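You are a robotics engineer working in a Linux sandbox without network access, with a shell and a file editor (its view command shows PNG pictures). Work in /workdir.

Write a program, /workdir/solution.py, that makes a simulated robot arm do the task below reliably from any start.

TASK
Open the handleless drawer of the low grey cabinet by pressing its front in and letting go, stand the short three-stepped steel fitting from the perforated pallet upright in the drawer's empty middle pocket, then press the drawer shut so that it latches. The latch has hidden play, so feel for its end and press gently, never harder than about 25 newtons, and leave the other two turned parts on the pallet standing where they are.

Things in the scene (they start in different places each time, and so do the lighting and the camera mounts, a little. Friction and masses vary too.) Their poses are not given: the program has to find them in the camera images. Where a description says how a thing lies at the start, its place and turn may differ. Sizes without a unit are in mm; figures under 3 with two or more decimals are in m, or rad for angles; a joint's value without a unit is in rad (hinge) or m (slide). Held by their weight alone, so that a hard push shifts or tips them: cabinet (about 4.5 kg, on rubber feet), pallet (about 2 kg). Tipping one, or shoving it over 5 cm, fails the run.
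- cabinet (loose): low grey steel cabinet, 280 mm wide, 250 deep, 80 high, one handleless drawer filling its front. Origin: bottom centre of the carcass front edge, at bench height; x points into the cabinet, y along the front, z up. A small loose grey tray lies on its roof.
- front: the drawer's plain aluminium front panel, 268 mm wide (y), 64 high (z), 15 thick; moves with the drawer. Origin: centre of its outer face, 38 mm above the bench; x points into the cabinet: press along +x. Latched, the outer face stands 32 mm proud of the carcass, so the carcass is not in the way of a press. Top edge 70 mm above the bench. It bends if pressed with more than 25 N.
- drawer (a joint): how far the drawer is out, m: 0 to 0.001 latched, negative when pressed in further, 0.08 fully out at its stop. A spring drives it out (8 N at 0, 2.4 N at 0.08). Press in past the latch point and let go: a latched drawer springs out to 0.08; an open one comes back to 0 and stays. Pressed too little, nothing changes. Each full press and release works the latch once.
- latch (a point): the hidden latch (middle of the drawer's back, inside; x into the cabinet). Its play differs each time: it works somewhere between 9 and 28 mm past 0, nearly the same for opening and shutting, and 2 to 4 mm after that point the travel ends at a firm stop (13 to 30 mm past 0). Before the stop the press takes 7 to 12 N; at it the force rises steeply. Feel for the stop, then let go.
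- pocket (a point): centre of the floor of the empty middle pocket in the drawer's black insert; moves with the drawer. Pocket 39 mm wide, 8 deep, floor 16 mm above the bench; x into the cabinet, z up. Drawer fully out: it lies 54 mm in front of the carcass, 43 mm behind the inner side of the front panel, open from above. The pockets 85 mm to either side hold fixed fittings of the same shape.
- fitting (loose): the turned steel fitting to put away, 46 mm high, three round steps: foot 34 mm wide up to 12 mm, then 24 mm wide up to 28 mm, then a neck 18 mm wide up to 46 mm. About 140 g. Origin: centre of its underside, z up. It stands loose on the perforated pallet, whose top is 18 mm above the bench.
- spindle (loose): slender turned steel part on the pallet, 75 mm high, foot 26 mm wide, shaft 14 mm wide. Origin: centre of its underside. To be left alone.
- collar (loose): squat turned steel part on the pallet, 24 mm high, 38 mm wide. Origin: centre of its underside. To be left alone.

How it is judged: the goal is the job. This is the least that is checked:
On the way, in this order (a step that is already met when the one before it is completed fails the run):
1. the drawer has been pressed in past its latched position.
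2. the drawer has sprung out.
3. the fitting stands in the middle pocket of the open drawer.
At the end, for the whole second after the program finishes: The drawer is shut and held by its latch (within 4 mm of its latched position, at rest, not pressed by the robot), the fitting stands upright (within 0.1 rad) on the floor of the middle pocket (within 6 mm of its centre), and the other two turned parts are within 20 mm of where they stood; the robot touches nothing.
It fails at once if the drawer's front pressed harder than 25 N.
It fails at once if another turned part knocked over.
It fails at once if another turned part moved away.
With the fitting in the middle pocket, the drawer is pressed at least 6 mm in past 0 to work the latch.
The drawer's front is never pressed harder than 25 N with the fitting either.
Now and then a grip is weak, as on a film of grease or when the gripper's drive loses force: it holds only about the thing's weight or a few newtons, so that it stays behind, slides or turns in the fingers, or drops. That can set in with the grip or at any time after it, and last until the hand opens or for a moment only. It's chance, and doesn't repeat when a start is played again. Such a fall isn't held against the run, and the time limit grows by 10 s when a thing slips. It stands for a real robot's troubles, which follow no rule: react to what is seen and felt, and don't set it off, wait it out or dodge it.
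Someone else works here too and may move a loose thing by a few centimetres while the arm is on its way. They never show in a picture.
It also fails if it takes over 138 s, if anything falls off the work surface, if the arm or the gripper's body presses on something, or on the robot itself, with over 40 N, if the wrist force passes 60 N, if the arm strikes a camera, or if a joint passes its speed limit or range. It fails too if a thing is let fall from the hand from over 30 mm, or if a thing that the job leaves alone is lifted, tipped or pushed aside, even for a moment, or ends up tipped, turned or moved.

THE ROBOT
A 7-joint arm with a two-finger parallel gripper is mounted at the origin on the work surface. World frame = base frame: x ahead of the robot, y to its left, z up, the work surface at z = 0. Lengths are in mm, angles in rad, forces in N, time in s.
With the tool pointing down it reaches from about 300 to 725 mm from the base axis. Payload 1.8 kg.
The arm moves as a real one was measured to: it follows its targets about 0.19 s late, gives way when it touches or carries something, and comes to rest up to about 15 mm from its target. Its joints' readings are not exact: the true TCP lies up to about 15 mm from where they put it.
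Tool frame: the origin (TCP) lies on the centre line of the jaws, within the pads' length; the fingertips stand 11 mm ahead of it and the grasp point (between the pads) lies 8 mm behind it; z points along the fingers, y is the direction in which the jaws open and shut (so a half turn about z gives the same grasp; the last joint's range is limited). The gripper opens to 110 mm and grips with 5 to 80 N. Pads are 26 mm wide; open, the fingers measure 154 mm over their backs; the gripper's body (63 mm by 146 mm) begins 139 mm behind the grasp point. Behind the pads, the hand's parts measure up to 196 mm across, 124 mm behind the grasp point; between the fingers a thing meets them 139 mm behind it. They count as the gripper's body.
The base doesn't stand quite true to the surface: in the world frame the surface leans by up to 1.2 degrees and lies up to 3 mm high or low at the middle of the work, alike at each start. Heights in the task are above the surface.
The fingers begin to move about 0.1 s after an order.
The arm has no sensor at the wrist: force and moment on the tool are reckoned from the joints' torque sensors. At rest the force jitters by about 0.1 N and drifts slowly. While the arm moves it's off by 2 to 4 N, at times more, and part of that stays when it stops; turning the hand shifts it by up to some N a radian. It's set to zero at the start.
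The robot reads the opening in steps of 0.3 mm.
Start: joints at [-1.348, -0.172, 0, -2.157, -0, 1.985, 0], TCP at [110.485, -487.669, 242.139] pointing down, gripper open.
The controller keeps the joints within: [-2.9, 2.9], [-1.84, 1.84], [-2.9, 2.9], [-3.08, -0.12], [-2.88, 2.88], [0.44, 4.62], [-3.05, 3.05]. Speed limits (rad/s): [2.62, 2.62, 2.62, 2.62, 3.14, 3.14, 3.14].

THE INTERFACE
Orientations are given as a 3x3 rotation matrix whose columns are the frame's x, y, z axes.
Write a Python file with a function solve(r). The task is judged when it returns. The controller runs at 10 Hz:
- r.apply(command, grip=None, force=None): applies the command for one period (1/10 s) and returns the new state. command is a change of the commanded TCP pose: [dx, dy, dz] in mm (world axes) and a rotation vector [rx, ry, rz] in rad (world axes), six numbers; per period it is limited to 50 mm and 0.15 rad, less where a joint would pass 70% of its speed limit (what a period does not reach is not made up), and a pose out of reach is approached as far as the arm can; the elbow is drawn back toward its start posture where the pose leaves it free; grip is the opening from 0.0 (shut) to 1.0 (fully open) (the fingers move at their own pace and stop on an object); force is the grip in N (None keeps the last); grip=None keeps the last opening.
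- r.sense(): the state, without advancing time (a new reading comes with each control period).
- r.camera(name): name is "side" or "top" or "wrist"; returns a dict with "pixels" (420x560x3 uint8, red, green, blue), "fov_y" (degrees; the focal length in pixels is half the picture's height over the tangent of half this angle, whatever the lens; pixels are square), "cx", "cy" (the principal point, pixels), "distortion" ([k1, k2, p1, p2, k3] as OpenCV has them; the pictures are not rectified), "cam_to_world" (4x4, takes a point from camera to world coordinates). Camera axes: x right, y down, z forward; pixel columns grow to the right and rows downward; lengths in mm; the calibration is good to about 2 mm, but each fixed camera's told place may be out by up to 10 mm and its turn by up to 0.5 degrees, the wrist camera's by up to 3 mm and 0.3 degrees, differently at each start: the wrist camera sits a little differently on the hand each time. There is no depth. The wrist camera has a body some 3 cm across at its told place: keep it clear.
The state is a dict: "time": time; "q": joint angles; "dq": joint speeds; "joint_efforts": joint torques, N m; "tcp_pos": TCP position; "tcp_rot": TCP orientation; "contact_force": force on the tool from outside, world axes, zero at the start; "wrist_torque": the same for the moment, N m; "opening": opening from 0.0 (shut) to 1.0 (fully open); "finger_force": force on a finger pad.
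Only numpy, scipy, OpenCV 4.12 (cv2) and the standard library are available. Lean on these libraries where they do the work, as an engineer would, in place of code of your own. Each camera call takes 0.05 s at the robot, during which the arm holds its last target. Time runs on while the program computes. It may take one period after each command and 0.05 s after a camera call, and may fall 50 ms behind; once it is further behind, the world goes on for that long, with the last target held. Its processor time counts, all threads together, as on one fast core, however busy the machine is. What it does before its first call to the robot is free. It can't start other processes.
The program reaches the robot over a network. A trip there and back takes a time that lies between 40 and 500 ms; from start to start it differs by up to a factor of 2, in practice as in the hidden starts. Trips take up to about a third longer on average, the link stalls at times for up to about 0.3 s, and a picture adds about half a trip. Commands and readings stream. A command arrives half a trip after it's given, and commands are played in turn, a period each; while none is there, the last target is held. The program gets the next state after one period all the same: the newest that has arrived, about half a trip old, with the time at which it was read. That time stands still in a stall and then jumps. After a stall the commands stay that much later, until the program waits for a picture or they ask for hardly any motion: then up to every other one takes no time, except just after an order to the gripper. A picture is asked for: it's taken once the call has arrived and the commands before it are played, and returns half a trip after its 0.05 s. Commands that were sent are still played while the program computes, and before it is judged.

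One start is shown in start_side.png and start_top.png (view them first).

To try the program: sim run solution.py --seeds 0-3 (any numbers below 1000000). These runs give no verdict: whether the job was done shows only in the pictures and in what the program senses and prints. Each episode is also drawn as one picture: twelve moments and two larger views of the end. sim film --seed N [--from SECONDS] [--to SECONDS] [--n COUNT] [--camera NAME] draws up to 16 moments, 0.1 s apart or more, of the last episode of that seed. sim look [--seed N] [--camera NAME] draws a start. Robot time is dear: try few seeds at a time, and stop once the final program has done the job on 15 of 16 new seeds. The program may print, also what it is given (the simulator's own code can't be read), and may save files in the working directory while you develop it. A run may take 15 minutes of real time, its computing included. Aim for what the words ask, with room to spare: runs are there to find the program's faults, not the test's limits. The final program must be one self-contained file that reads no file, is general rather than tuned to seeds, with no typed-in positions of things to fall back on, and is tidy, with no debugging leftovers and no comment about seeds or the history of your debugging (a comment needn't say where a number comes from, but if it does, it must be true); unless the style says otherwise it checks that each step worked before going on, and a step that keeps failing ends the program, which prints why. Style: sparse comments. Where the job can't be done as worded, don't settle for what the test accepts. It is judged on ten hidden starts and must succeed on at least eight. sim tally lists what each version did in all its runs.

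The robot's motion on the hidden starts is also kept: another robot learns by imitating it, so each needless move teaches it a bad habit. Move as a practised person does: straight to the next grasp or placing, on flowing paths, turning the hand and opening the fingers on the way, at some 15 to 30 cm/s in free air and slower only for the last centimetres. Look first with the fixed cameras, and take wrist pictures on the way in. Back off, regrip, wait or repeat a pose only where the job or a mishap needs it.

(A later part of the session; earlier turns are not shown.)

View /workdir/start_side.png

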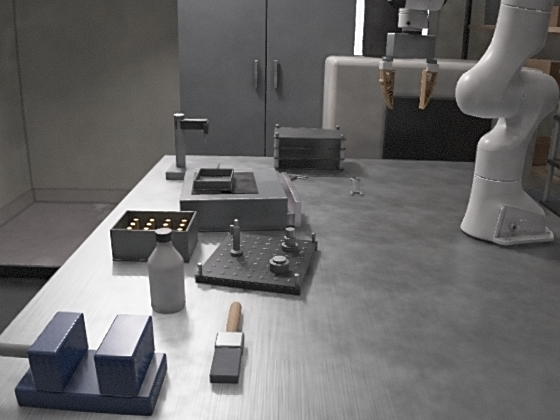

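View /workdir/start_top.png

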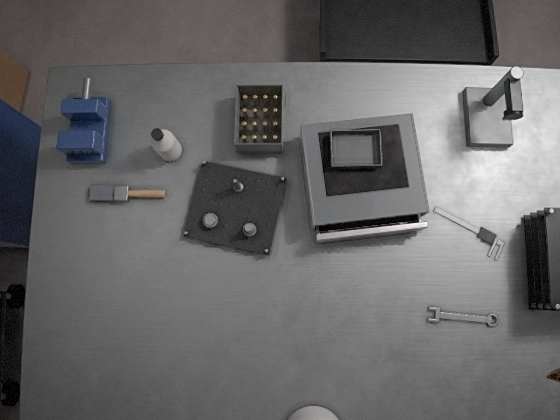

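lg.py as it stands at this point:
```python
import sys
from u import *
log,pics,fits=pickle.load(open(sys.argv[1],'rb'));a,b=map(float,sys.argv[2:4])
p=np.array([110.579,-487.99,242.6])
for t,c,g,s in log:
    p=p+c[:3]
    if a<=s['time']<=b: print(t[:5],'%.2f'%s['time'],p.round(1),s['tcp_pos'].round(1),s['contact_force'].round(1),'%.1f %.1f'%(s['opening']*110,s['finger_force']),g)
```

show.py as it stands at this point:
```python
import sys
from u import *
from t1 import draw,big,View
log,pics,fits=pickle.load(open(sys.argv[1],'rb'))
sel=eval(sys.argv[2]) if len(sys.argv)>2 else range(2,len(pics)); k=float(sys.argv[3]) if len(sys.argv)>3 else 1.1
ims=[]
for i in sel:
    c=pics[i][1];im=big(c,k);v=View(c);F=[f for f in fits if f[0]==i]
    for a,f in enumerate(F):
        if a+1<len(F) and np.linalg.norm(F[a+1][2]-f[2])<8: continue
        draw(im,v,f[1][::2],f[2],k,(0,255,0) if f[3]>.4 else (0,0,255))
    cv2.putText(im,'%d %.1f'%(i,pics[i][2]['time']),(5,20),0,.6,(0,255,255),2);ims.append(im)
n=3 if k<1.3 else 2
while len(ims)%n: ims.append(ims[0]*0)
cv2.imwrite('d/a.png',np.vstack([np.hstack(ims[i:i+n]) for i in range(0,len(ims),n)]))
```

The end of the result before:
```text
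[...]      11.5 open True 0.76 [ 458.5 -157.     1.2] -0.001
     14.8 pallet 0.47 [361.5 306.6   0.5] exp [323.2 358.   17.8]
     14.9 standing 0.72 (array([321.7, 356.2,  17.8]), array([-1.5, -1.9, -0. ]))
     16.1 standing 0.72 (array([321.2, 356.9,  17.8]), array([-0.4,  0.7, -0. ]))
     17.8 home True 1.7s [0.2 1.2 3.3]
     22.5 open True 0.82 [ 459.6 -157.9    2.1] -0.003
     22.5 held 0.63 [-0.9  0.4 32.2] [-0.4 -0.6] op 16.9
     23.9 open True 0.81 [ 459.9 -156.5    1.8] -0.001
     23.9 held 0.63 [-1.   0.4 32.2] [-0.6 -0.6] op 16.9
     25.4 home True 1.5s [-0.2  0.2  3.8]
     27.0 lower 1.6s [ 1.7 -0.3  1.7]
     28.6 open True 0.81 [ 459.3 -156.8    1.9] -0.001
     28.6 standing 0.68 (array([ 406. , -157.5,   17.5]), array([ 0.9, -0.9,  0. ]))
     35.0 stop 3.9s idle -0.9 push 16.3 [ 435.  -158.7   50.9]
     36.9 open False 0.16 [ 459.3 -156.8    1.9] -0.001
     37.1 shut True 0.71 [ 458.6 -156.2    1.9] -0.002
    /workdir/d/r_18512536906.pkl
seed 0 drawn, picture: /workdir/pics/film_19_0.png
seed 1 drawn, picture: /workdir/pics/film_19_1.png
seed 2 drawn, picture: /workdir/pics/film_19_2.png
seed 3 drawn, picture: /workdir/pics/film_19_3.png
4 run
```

View /workdir/pics/film_19_2.png

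```bash
cd /workdir; python lg.py d/r_18505757536.pkl 20.5 33.5;  python lg.py d/r_18511427683.pkl 15 17.5; python show.py d/r_18511427683.pkl
```

View /workdir/d/a.png

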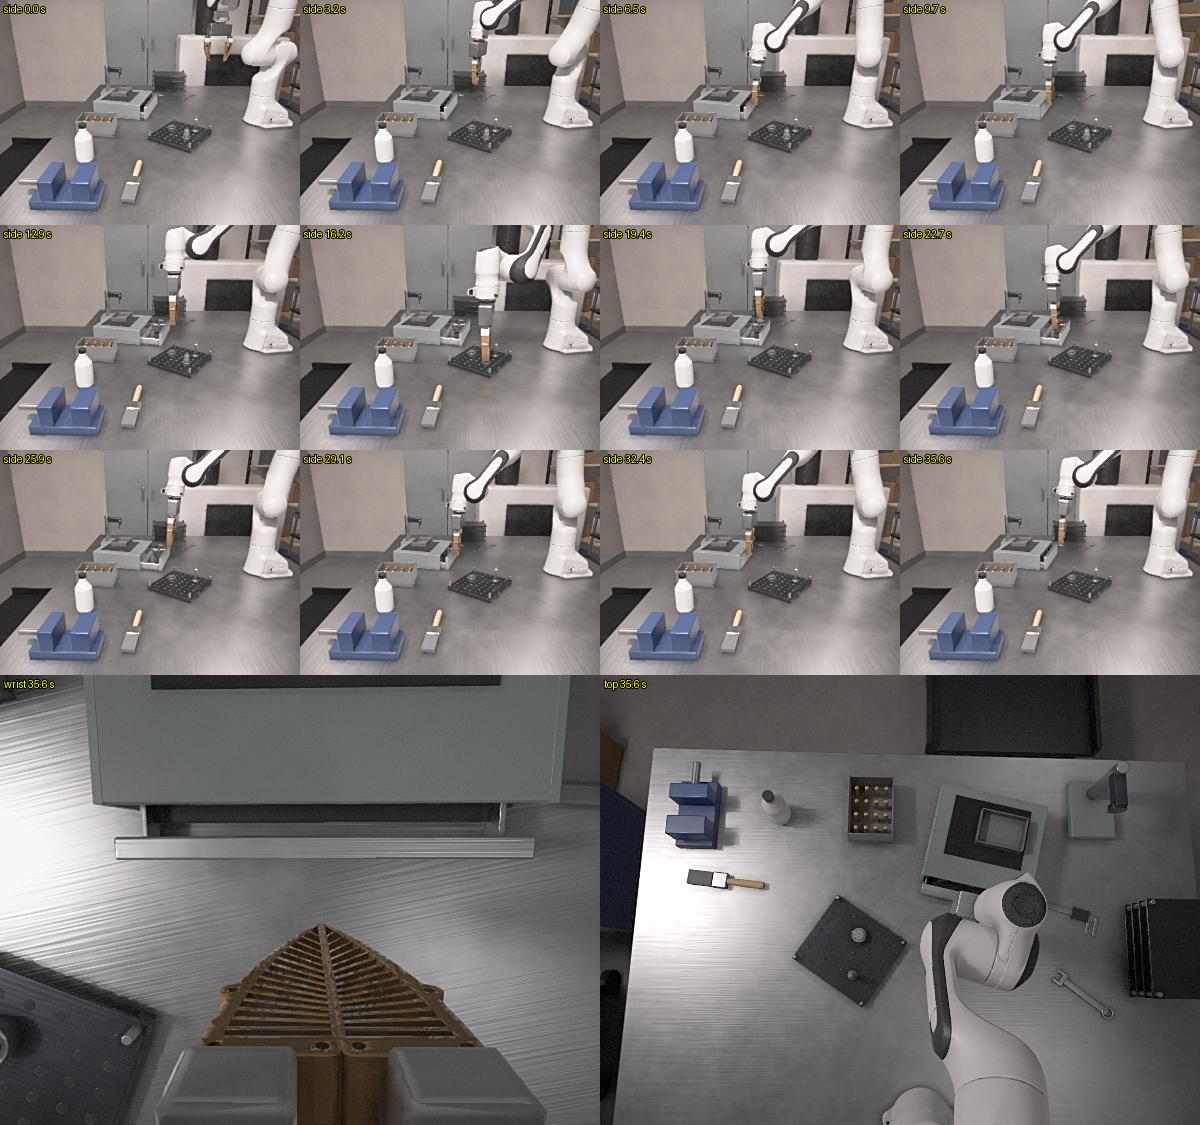

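```text
home_ 20.89 [ 503.2 -163.4   79.3] [ 496.6 -167.5   75.7] [-7.7 -2.8 -0.3] 17.9 40.0 None
home_ 20.99 [ 505.3 -162.5   76.6] [ 496.9 -167.6   75.7] [-7.9 -2.6 -0.7] 17.9 40.0 None
home_ 21.09 [ 506.5 -162.    74.1] [ 497.  -167.7   75.7] [-7.8 -2.6 -0.7] 17.9 40.0 None
home_ 21.18 [ 507.3 -161.6   72.3] [ 497.  -167.6   75.8] [-8.  -2.6 -0.6] 17.9 40.0 None
home_ 21.29 [ 507.7 -161.4   70.9] [ 497.4 -167.1   75.8] [-8.2 -2.3 -1. ] 17.9 40.0 None
home_ 21.39 [ 508.  -161.3   69.8] [ 498.4 -165.8   75.8] [-8.2 -3.1 -0.1] 17.9 40.0 None
home_ 21.49 [ 508.1 -161.6   68.7] [ 499.6 -164.5   75.1] [-8.2 -2.1 -1.7] 17.9 40.0 None
home_ 21.58 [ 508.2 -162.    67.6] [ 500.4 -163.5   73.6] [-7.3 -2.7 -2.2] 17.9 40.0 None
home_ 21.69 [ 508.4 -162.3   66.7] [ 500.9 -163.    71.4] [-7.5 -2.7 -2.4] 17.9 40.0 None
home_ 21.79 [ 508.8 -162.5   66.1] [ 501.1 -162.8   69.4] [-6.7 -1.6 -1.7] 17.9 40.0 None
home_ 21.89 [ 509.2 -162.6   65.8] [ 501.2 -162.9   67.8] [-6.6 -2.8 -1.2] 17.9 40.0 None
home_ 21.99 [ 509.5 -162.6   65.7] [ 501.3 -163.2   66.7] [-7.4 -2.2 -1. ] 17.9 40.0 None
home_ 22.09 [ 509.8 -162.5   65.6] [ 501.4 -163.5   65.7] [-7.4 -2.2 -0.9] 17.9 40.0 None
home_ 22.19 [ 510.  -162.5   65.5] [ 501.5 -163.7   64.9] [-7.2 -2.3 -1.3] 17.9 40.0 None
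home_ 22.29 [ 510.1 -162.5   65.4] [ 501.6 -163.8   64.3] [-7.5 -2.1 -1.3] 17.9 40.0 None
home_ 22.39 [ 510.3 -162.5   65.3] [ 501.7 -163.6   63.9] [-7.4 -2.  -1.2] 17.9 40.0 None
home_ 22.49 [ 510.5 -162.7   65.2] [ 501.8 -163.4   63.6] [-7.3 -2.1 -1.3] 17.9 40.0 None
home_ 22.59 [ 510.7 -162.9   65.2] [ 502.  -163.1   63.5] [-7.3 -2.5 -1.3] 17.9 40.0 None
home_ 22.68 [ 510.9 -163.2   65.1] [ 502.1 -162.9   63.4] [-7.3 -2.7 -1.7] 17.9 40.0 None
home_ 22.78 [ 511.  -163.4   65. ] [ 502.2 -162.8   63.4] [-7.  -2.7 -1.8] 17.9 40.0 None
home_ 22.89 [ 511.1 -163.6   65. ] [ 502.2 -162.7   63.3] [-7.  -2.2 -1.6] 17.9 40.0 None
home_ 22.99 [ 511.3 -163.7   65. ] [ 502.3 -162.7   63.1] [-7.  -2.7 -1.4] 17.9 40.0 None
home_ 23.09 [ 511.4 -163.9   65. ] [ 502.3 -162.8   63. ] [-7.  -3.2 -1.3] 17.9 40.0 None
home_ 23.19 [ 511.5 -164.    65. ] [ 502.3 -162.9   62.9] [-7.4 -2.8 -1.6] 17.9 40.0 None
home_ 23.29 [ 511.7 -164.1   65. ] [ 502.3 -163.    62.8] [-7.4 -2.6 -1.5] 17.9 40.0 None
home_ 23.39 [ 511.8 -164.3   65.1] [ 502.3 -163.    62.7] [-7.4 -2.7 -1.5] 17.9 40.0 None
home_ 23.49 [ 512.  -164.4   65.1] [ 502.3 -163.1   62.6] [-7.3 -2.4 -1.3] 17.9 40.0 None
home_ 23.59 [ 512.1 -164.6   65.1] [ 502.4 -163.1   62.6] [-7.1 -2.9 -1.5] 17.9 40.0 None
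home_ 23.69 [ 512.2 -164.7   65.2] [ 502.5 -163.1   62.6] [-7.8 -3.2 -1.2] 17.9 40.0 None
home_ 23.79 [ 512.3 -164.9   65.2] [ 502.7 -163.2   62.7] [-7.6 -3.1 -1.5] 17.9 40.0 None
home_ 23.89 [ 512.3 -165.    65.2] [ 503.  -163.2   62.7] [-7.6 -3.2 -2. ] 17.9 40.0 None
lower 23.99 [ 512.2 -165.    63.2] [ 503.2 -163.3   62.7] [-7.7 -3.  -2.4] 17.9 40.0 None
lower 24.09 [ 512.2 -165.1   61.2] [ 503.4 -163.4   62.7] [-7.3 -3.3 -2.8] 17.9 40.0 None
lower 24.19 [ 512.1 -165.2   59.2] [ 503.5 -163.5   62.7] [-7.3 -3.3 -2.5] 17.9 40.0 None
lower 24.29 [ 512.1 -165.2   57.2] [ 503.6 -163.6   62.7] [-7.1 -3.4 -2.5] 17.9 40.0 None
lower 24.39 [ 512.  -165.3   55.2] [ 503.6 -163.6   62.3] [-7.1 -3.6 -1.8] 17.9 40.0 None
lower 24.49 [ 512.  -165.4   53.2] [ 503.8 -163.7   61.2] [-8.  -3.2 -1.6] 17.9 40.0 None
lower 24.59 [ 511.9 -165.4   51.2] [ 504.  -163.9   59.5] [-7.4 -2.  -0.9] 17.9 40.0 None
lower 24.69 [ 511.8 -165.4   49.2] [ 504.2 -164.    57.3] [-8.7 -1.9 -0.7] 17.9 40.0 None
lower 24.79 [ 511.7 -165.4   47.2] [ 504.3 -164.1   55.1] [-9.  -1.7 -0.7] 17.9 40.0 None
lower 24.89 [ 511.5 -165.4   45.2] [ 504.5 -164.2   53. ] [-9.1 -2.4 -1.4] 17.9 40.0 None
lower 24.99 [ 511.3 -165.4   43.2] [ 504.7 -164.3   51.1] [-7.6 -3.2 -1.1] 17.9 40.0 None
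lower 25.08 [ 511.2 -165.4   41.2] [ 505.  -164.5   50.8] [-8.7 -2.7  1.3] 17.9 40.0 None
lower 25.18 [ 510.9 -165.3   39.2] [ 505.1 -164.5   50.8] [-8.7 -2.8  1.6] 17.9 40.0 None
lower 25.29 [ 510.9 -165.3   51.2] [ 505.2 -164.6   50.8] [-9.2 -2.7  3.2] 17.9 40.0 None
lower 25.39 [ 510.9 -165.3   51.2] [ 505.4 -164.6   50.7] [-9.2 -2.6  4.3] 17.9 40.0 0.4909090909090909
lower 25.49 [ 510.9 -165.3   51.2] [ 505.4 -164.6   50.7] [-9.7 -2.5  5.7] 17.9 40.0 0.4909090909090909
lower 25.59 [ 510.9 -165.3   51.2] [ 505.4 -164.6   50.6] [-10.   -2.5   6.5] 17.9 40.0 0.4909090909090909
move 25.69 [ 509.4 -165.1   59.5] [ 505.5 -164.7   50.7] [-10.3  -2.4   4.8] 18.7 27.9 None
move 25.79 [ 505.9 -164.5   78.8] [ 505.7 -164.6   50.7] [-7.8 -3.1  0.7] 44.4 0.0 None
move 25.89 [ 500.9 -163.8  100.4] [ 505.8 -164.5   50.7] [-8.  -3.1  0.5] 52.7 0.0 None
move 25.98 [ 480.7 -164.1  117.4] [ 505.8 -164.4   50.7] [-7.9 -3.2  0.7] 53.8 0.0 None
move 26.09 [ 452.7 -165.3  122.8] [ 506.3 -164.6   51.2] [-7.9 -3.6 -0.5] 54.0 0.0 None
move 26.19 [ 429.1 -166.3  125.3] [ 508.5 -165.5   55.8] [-8.1 -3.8 -2.8] 54.0 0.0 None
move 26.29 [ 422.6 -166.6  126. ] [ 509.  -166.1   68.3] [-7.6 -3.  -5. ] 54.0 0.0 None
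move 26.88 [ 421.4 -166.7  121.1] [ 423.2 -173.6  125.4] [-8.3 -4.6 -1.1] 54.0 0.0 0.0
move 26.92 [ 418.4 -166.9  108.6] [ 422.  -172.9  125.2] [-7.5 -4.1 -1.4] 54.0 0.0 None
move 26.92 [ 414.4 -167.2   92. ] [ 422.  -172.9  125.2] [-7.5 -4.1 -1.4] 54.0 0.0 None
move 27.18 [ 410.3 -167.5   74.9] [ 420.7 -172.1  123.9] [-6.  -3.3 -1.3] 54.0 0.0 None
move 27.28 [ 406.8 -167.7   60.6] [ 420.9 -172.2  124. ] [-5.9 -3.  -1.5] 54.0 0.0 None
move 27.38 [ 404.9 -167.8   52.7] [ 420.9 -172.2  124. ] [-5.9 -3.2 -1.5] 54.0 0.0 None
move 27.48 [ 404.8 -167.8   52.1] [ 421.  -172.1  123.3] [-6.1 -3.1 -0.3] 28.1 0.0 None
move 27.58 [ 408.3 -167.7   52.2] [ 420.4 -171.5  119.7] [-6.8 -2.7  1. ] 3.9 0.0 None
move 27.68 [ 411.8 -167.5   52.3] [ 418.5 -170.2  111.5] [-6.9 -3.3  0.5] 0.5 0.0 None
move 27.78 [ 415.3 -167.4   52.4] [ 414.6 -168.2   96. ] [-8.1 -3.8  1.4] 0.5 0.0 None
move 27.88 [ 418.8 -167.2   52.5] [ 410.  -166.5   79. ] [-7.9 -1.5 -0.1] 0.5 0.0 None
move 27.98 [ 422.3 -167.    52.5] [ 405.8 -165.6   65. ] [-8.8 -4.3 -0.8] 0.5 0.0 None
move 28.08 [ 429.3 -166.7   52.7] [ 402.4 -165.4   54.1] [-6.9 -3.4 -1.1] 0.5 0.0 None
move 28.18 [ 436.3 -166.4   52.9] [ 402.3 -165.8   50.4] [-7.2 -2.7 -1.2] 0.5 0.0 None
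move 28.28 [ 443.3 -166.1   53. ] [ 403.1 -166.2   50.1] [-7.9 -2.7 -0.8] 0.5 0.0 None
move 28.38 [ 450.2 -165.8   53.2] [ 404.8 -166.8   51.2] [-6.9 -3.  -1.1] 0.5 0.0 None
move 28.48 [ 457.2 -165.5   53.4] [ 407.9 -167.3   52.7] [-7.1 -3.2 -1.5] 0.5 0.0 None
move 28.58 [ 464.2 -165.1   53.5] [ 411.6 -167.5   53.8] [-7.3 -3.5 -2.8] 0.5 0.0 None
move 28.68 [ 471.2 -164.8   53.7] [ 416.1 -167.5   54.4] [-7.4 -1.6 -1.3] 0.5 0.0 None
move 28.78 [ 478.2 -164.5   53.8] [ 422.1 -167.6   55. ] [-8.2 -1.8 -0.9] 0.5 0.0 None
move 28.88 [ 485.2 -164.2   54. ] [ 429.1 -167.8   55.4] [-9.5 -3.2 -0.9] 0.5 0.0 None
move 28.98 [ 492.2 -163.9   54.2] [ 434.  -167.9   54.6] [-12.   -4.    0.3] 0.5 1.6 None
move 29.08 [ 499.2 -163.6   54.3] [ 438.1 -168.1   53.4] [-12.5  -3.8   0.5] 0.5 2.0 None
move 29.18 [ 506.2 -163.2   54.5] [ 442.7 -168.1   52.9] [-13.2  -3.8   0.8] 0.5 2.3 None
move 29.28 [ 513.2 -162.9   54.7] [ 448.2 -167.8   53. ] [-13.1  -3.5  -0.6] 0.5 2.5 None
feel_ 29.38 [ 515.6 -162.8   54.7] [ 453.9 -167.6   53.1] [-14.   -3.3   0.2] 0.5 2.7 None
feel_ 29.48 [ 518.  -162.7   54.8] [ 459.7 -167.3   53.2] [-13.5  -3.8   0.3] 0.5 2.9 None
feel_ 29.58 [ 520.4 -162.6   54.8] [ 465.5 -167.1   53.3] [-16.2  -2.5   0.6] 0.5 3.1 None
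feel_ 29.68 [ 522.7 -162.5   54.9] [ 471.5 -166.8   53.4] [-14.   -3.    0.3] 0.5 3.3 None
feel_ 29.78 [ 525.1 -162.4   54.9] [ 477.4 -166.5   53.5] [-16.1  -1.8   1.9] 0.5 3.5 None
feel_ 29.88 [ 527.4 -162.3   55. ] [ 483.3 -166.3   53.6] [-16.2  -2.1   2. ] 0.5 3.7 None
feel_ 29.98 [ 529.7 -162.2   55. ] [ 488.3 -166.1   53.6] [-16.   -2.9   3.7] 0.5 4.0 None
feel_ 30.08 [ 532.1 -162.1   55.1] [ 491.6 -165.9   53.7] [-15.6  -4.2   3.4] 0.5 4.1 None
feel_ 30.15 [ 534.5 -161.9   55.2] [ 493.1 -165.9   53.7] [-16.   -3.3   3.9] 0.5 4.2 None
feel_ 30.15 [ 536.9 -161.8   55.2] [ 493.1 -165.9   53.7] [-16.   -3.3   3.9] 0.5 4.2 None
feel_ 30.38 [ 536.9 -161.8   55.2] [ 497.  -165.7   53.8] [-16.2  -3.1   2.8] 0.5 4.5 None
feel_ 30.48 [ 539.2 -161.7   55.3] [ 498.5 -165.6   53.9] [-16.   -3.6   3.5] 0.5 4.6 None
feel_ 30.58 [ 541.6 -161.6   55.3] [ 500.2 -165.5   53.9] [-16.7  -4.2   3.8] 0.5 4.7 None
feel_ 30.68 [ 543.8 -161.5   55.4] [ 501.8 -165.5   53.9] [-17.5  -3.7   4.1] 0.5 4.9 None
feel_ 30.78 [ 545.8 -161.4   55.4] [ 503.4 -165.4   54. ] [-17.5  -3.7   4.8] 0.5 5.0 None
feel_ 30.88 [ 547.8 -161.3   55.5] [ 505.1 -165.3   54. ] [-18.6  -4.5   5.4] 0.5 5.2 None
feel_ 30.98 [ 549.5 -161.3   55.5] [ 506.8 -165.3   54. ] [-18.6  -4.3   4.6] 0.5 5.1 None
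feel_ 31.08 [ 551.3 -161.2   55.5] [ 509.5 -165.1   54.1] [-18.4  -4.6   4. ] 0.5 5.0 None
feel_ 31.18 [ 553.1 -161.1   55.6] [ 512.6 -164.9   54.1] [-16.7  -4.2   3.5] 0.5 4.7 None
feel_ 31.27 [ 555.3 -161.    55.6] [ 515.3 -164.8   54.1] [-16.2  -4.3   2.5] 0.5 4.7 None
feel_ 31.38 [ 557.6 -160.9   55.7] [ 517.8 -164.7   54.1] [-17.   -3.9   2.8] 0.5 4.7 None
feel_ 31.48 [ 559.7 -160.8   55.7] [ 519.7 -164.6   54.2] [-17.1  -4.2   3.1] 0.5 4.8 None
feel_ 31.58 [ 561.8 -160.7   55.8] [ 521.7 -164.5   54.2] [-16.9  -4.    2.4] 0.5 4.1 None
feel_ 31.68 [ 563.9 -160.6   55.8] [ 523.7 -164.4   54.2] [-17.7  -4.2   3.4] 0.5 4.8 None
feel_ 31.78 [ 565.9 -160.5   55.9] [ 525.  -164.4   54.3] [-18.   -4.2   3.7] 0.5 4.9 None
feel_ 31.88 [ 567.8 -160.4   55.9] [ 526.4 -164.3   54.3] [-17.6  -4.5   3.4] 0.5 5.0 None
feel_ 31.98 [ 569.7 -160.3   56. ] [ 527.1 -164.2   54.3] [-19.2  -5.5   4.6] 0.5 5.9 None
feel_ 32.08 [ 571.3 -160.3   56. ] [ 527.3 -164.1   54.4] [-20.1  -6.4   5. ] 0.5 6.5 None
feel_ 32.18 [ 572.7 -160.2   56. ] [ 527.4 -164.2   54.4] [-21.   -6.9   5.3] 0.5 6.8 None
feel_ 32.28 [ 573.8 -160.2   56.1] [ 527.5 -164.1   54.4] [-21.9  -6.6   5.8] 0.5 7.2 None
feel_ 32.38 [ 574.8 -160.1   56.1] [ 527.6 -164.1   54.5] [-22.8  -6.5   6.4] 0.5 7.5 None
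feel_ 32.48 [ 575.5 -160.1   56.1] [ 527.7 -164.1   54.5] [-23.6  -6.5   5.9] 0.5 7.8 None
move 32.58 [ 571.9 -160.2   56. ] [ 527.8 -164.2   54.5] [-23.8  -6.8   5.8] 0.5 8.0 None
move 32.68 [ 562.3 -160.7   55.8] [ 527.9 -164.2   54.6] [-24.6  -7.1   6.8] 0.5 8.3 None
move 32.77 [ 548.5 -161.3   55.5] [ 527.9 -164.3   54.5] [-25.   -6.7   7.5] 0.5 8.4 None
move 32.88 [ 532.5 -162.    55.1] [ 527.9 -164.3   54.6] [-26.   -6.6   7.5] 0.5 8.6 None
move 32.98 [ 516.2 -162.8   54.7] [ 527.9 -164.3   54.6] [-26.3  -6.6   8.3] 0.5 8.7 None
move 33.08 [ 501.5 -163.4   54.4] [ 527.9 -164.3   54.6] [-26.   -6.6   8.1] 0.5 8.5 None
move 33.18 [ 488.8 -164.    60.1] [ 527.7 -164.3   54.4] [-23.   -6.1   7.9] 0.5 7.3 None
move 33.28 [ 478.8 -164.4   77.3] [ 526.8 -164.1   53.3] [-17.2  -4.5   5.2] 0.5 4.9 None
move 33.38 [ 473.4 -164.5   98.9] [ 525.2 -164.    50.7] [-12.9  -3.5   4.7] 0.5 3.6 None
move 33.48 [ 469.1 -164.6  117.7] [ 518.9 -163.7   47.3] [-12.4  -2.8   2.2] 0.5 3.1 None
home_ 15.18 [400.7 246.3  83.7] [395.8 244.8  85.6] [-1.8  0.8  0.5] 54.0 0.0 None
home_ 15.28 [401.6 246.5  77.7] [395.8 245.3  85.2] [-1.2  0.7  0.9] 54.0 0.0 None
home_ 15.38 [402.  246.3  71.7] [395.9 245.8  85.3] [-0.9  1.2  0.8] 54.0 0.0 None
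home_ 15.47 [402.3 245.9  65.7] [396.1 246.   85.3] [-1.   1.3  1.8] 54.0 0.0 None
home_ 15.57 [402.5 245.6  59.7] [397.1 246.1  85.2] [-2.   1.6  1.9] 54.0 0.0 None
home_ 15.68 [402.3 245.4  55. ] [398.6 246.3  83.1] [-0.7  1.3  1.5] 54.0 0.0 None
home_ 15.78 [401.9 245.4  51.3] [399.6 246.3  78.5] [-0.8  1.1  0.9] 54.0 0.0 None
home_ 15.88 [401.5 245.4  48.7] [400.  245.9  72.2] [-0.3  2.5  1.6] 54.0 0.0 None
home_ 15.97 [401.3 245.5  47.1] [400.1 245.4  65.4] [-0.1  1.3  2.2] 54.0 0.0 None
home_ 16.07 [401.3 245.7  46.2] [399.9 245.1  59.3] [-0.8  1.1  1.9] 54.0 0.0 None
home_ 16.18 [401.4 245.9  45.9] [399.5 245.1  54.5] [0.8 1.  1.5] 54.0 0.0 None
home_ 16.27 [401.5 245.9  45.8] [399.2 245.3  51.1] [ 1.4 -0.3  0.3] 54.0 0.0 None
home_ 16.38 [401.6 245.8  45.6] [399.1 245.6  49.1] [1.  0.4 0.2] 54.0 0.0 None
home_ 16.48 [401.6 245.7  45.4] [399.  245.9  48.1] [1.4 0.6 0.2] 54.0 0.0 None
home_ 16.57 [401.6 245.7  45.4] [399.1 246.1  47.7] [1.1 0.7 0.5] 54.0 0.0 0.0
home_ 16.68 [401.6 245.7  45.4] [399.2 246.2  47.6] [1.1 0.6 0.5] 54.0 0.0 0.0
home_ 16.77 [401.6 245.7  45.4] [399.3 246.1  47.6] [0.8 0.4 0.3] 54.0 0.0 0.0
home_ 16.88 [401.6 245.7  45.4] [399.4 246.   47.6] [0.6 0.3 0.3] 42.4 0.0 0.0
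home_ 16.98 [401.6 245.7  45.4] [399.7 245.9  47.6] [ 0.4 -0.1  1.5] 18.4 40.0 0.0
home_ 17.07 [401.6 245.7  45.4] [399.6 245.9  47.5] [ 0.5 -0.   1.6] 18.4 40.0 0.0
move 17.18 [401.6 245.7  51.7] [399.6 245.9  47.5] [ 0.3 -0.   2. ] 18.4 40.0 None
move 17.27 [401.6 245.7  67.8] [399.6 245.9  47.5] [ 0.2 -0.   2.5] 18.4 40.0 None
move 17.38 [401.6 245.7  89.1] [399.6 245.9  47.5] [-0. -0.  3.] 18.4 40.0 None
move 17.48 [401.9 244.9 111.2] [399.6 245.9  47.5] [ 0.2 -0.1  1.8] 18.4 40.0 None
```

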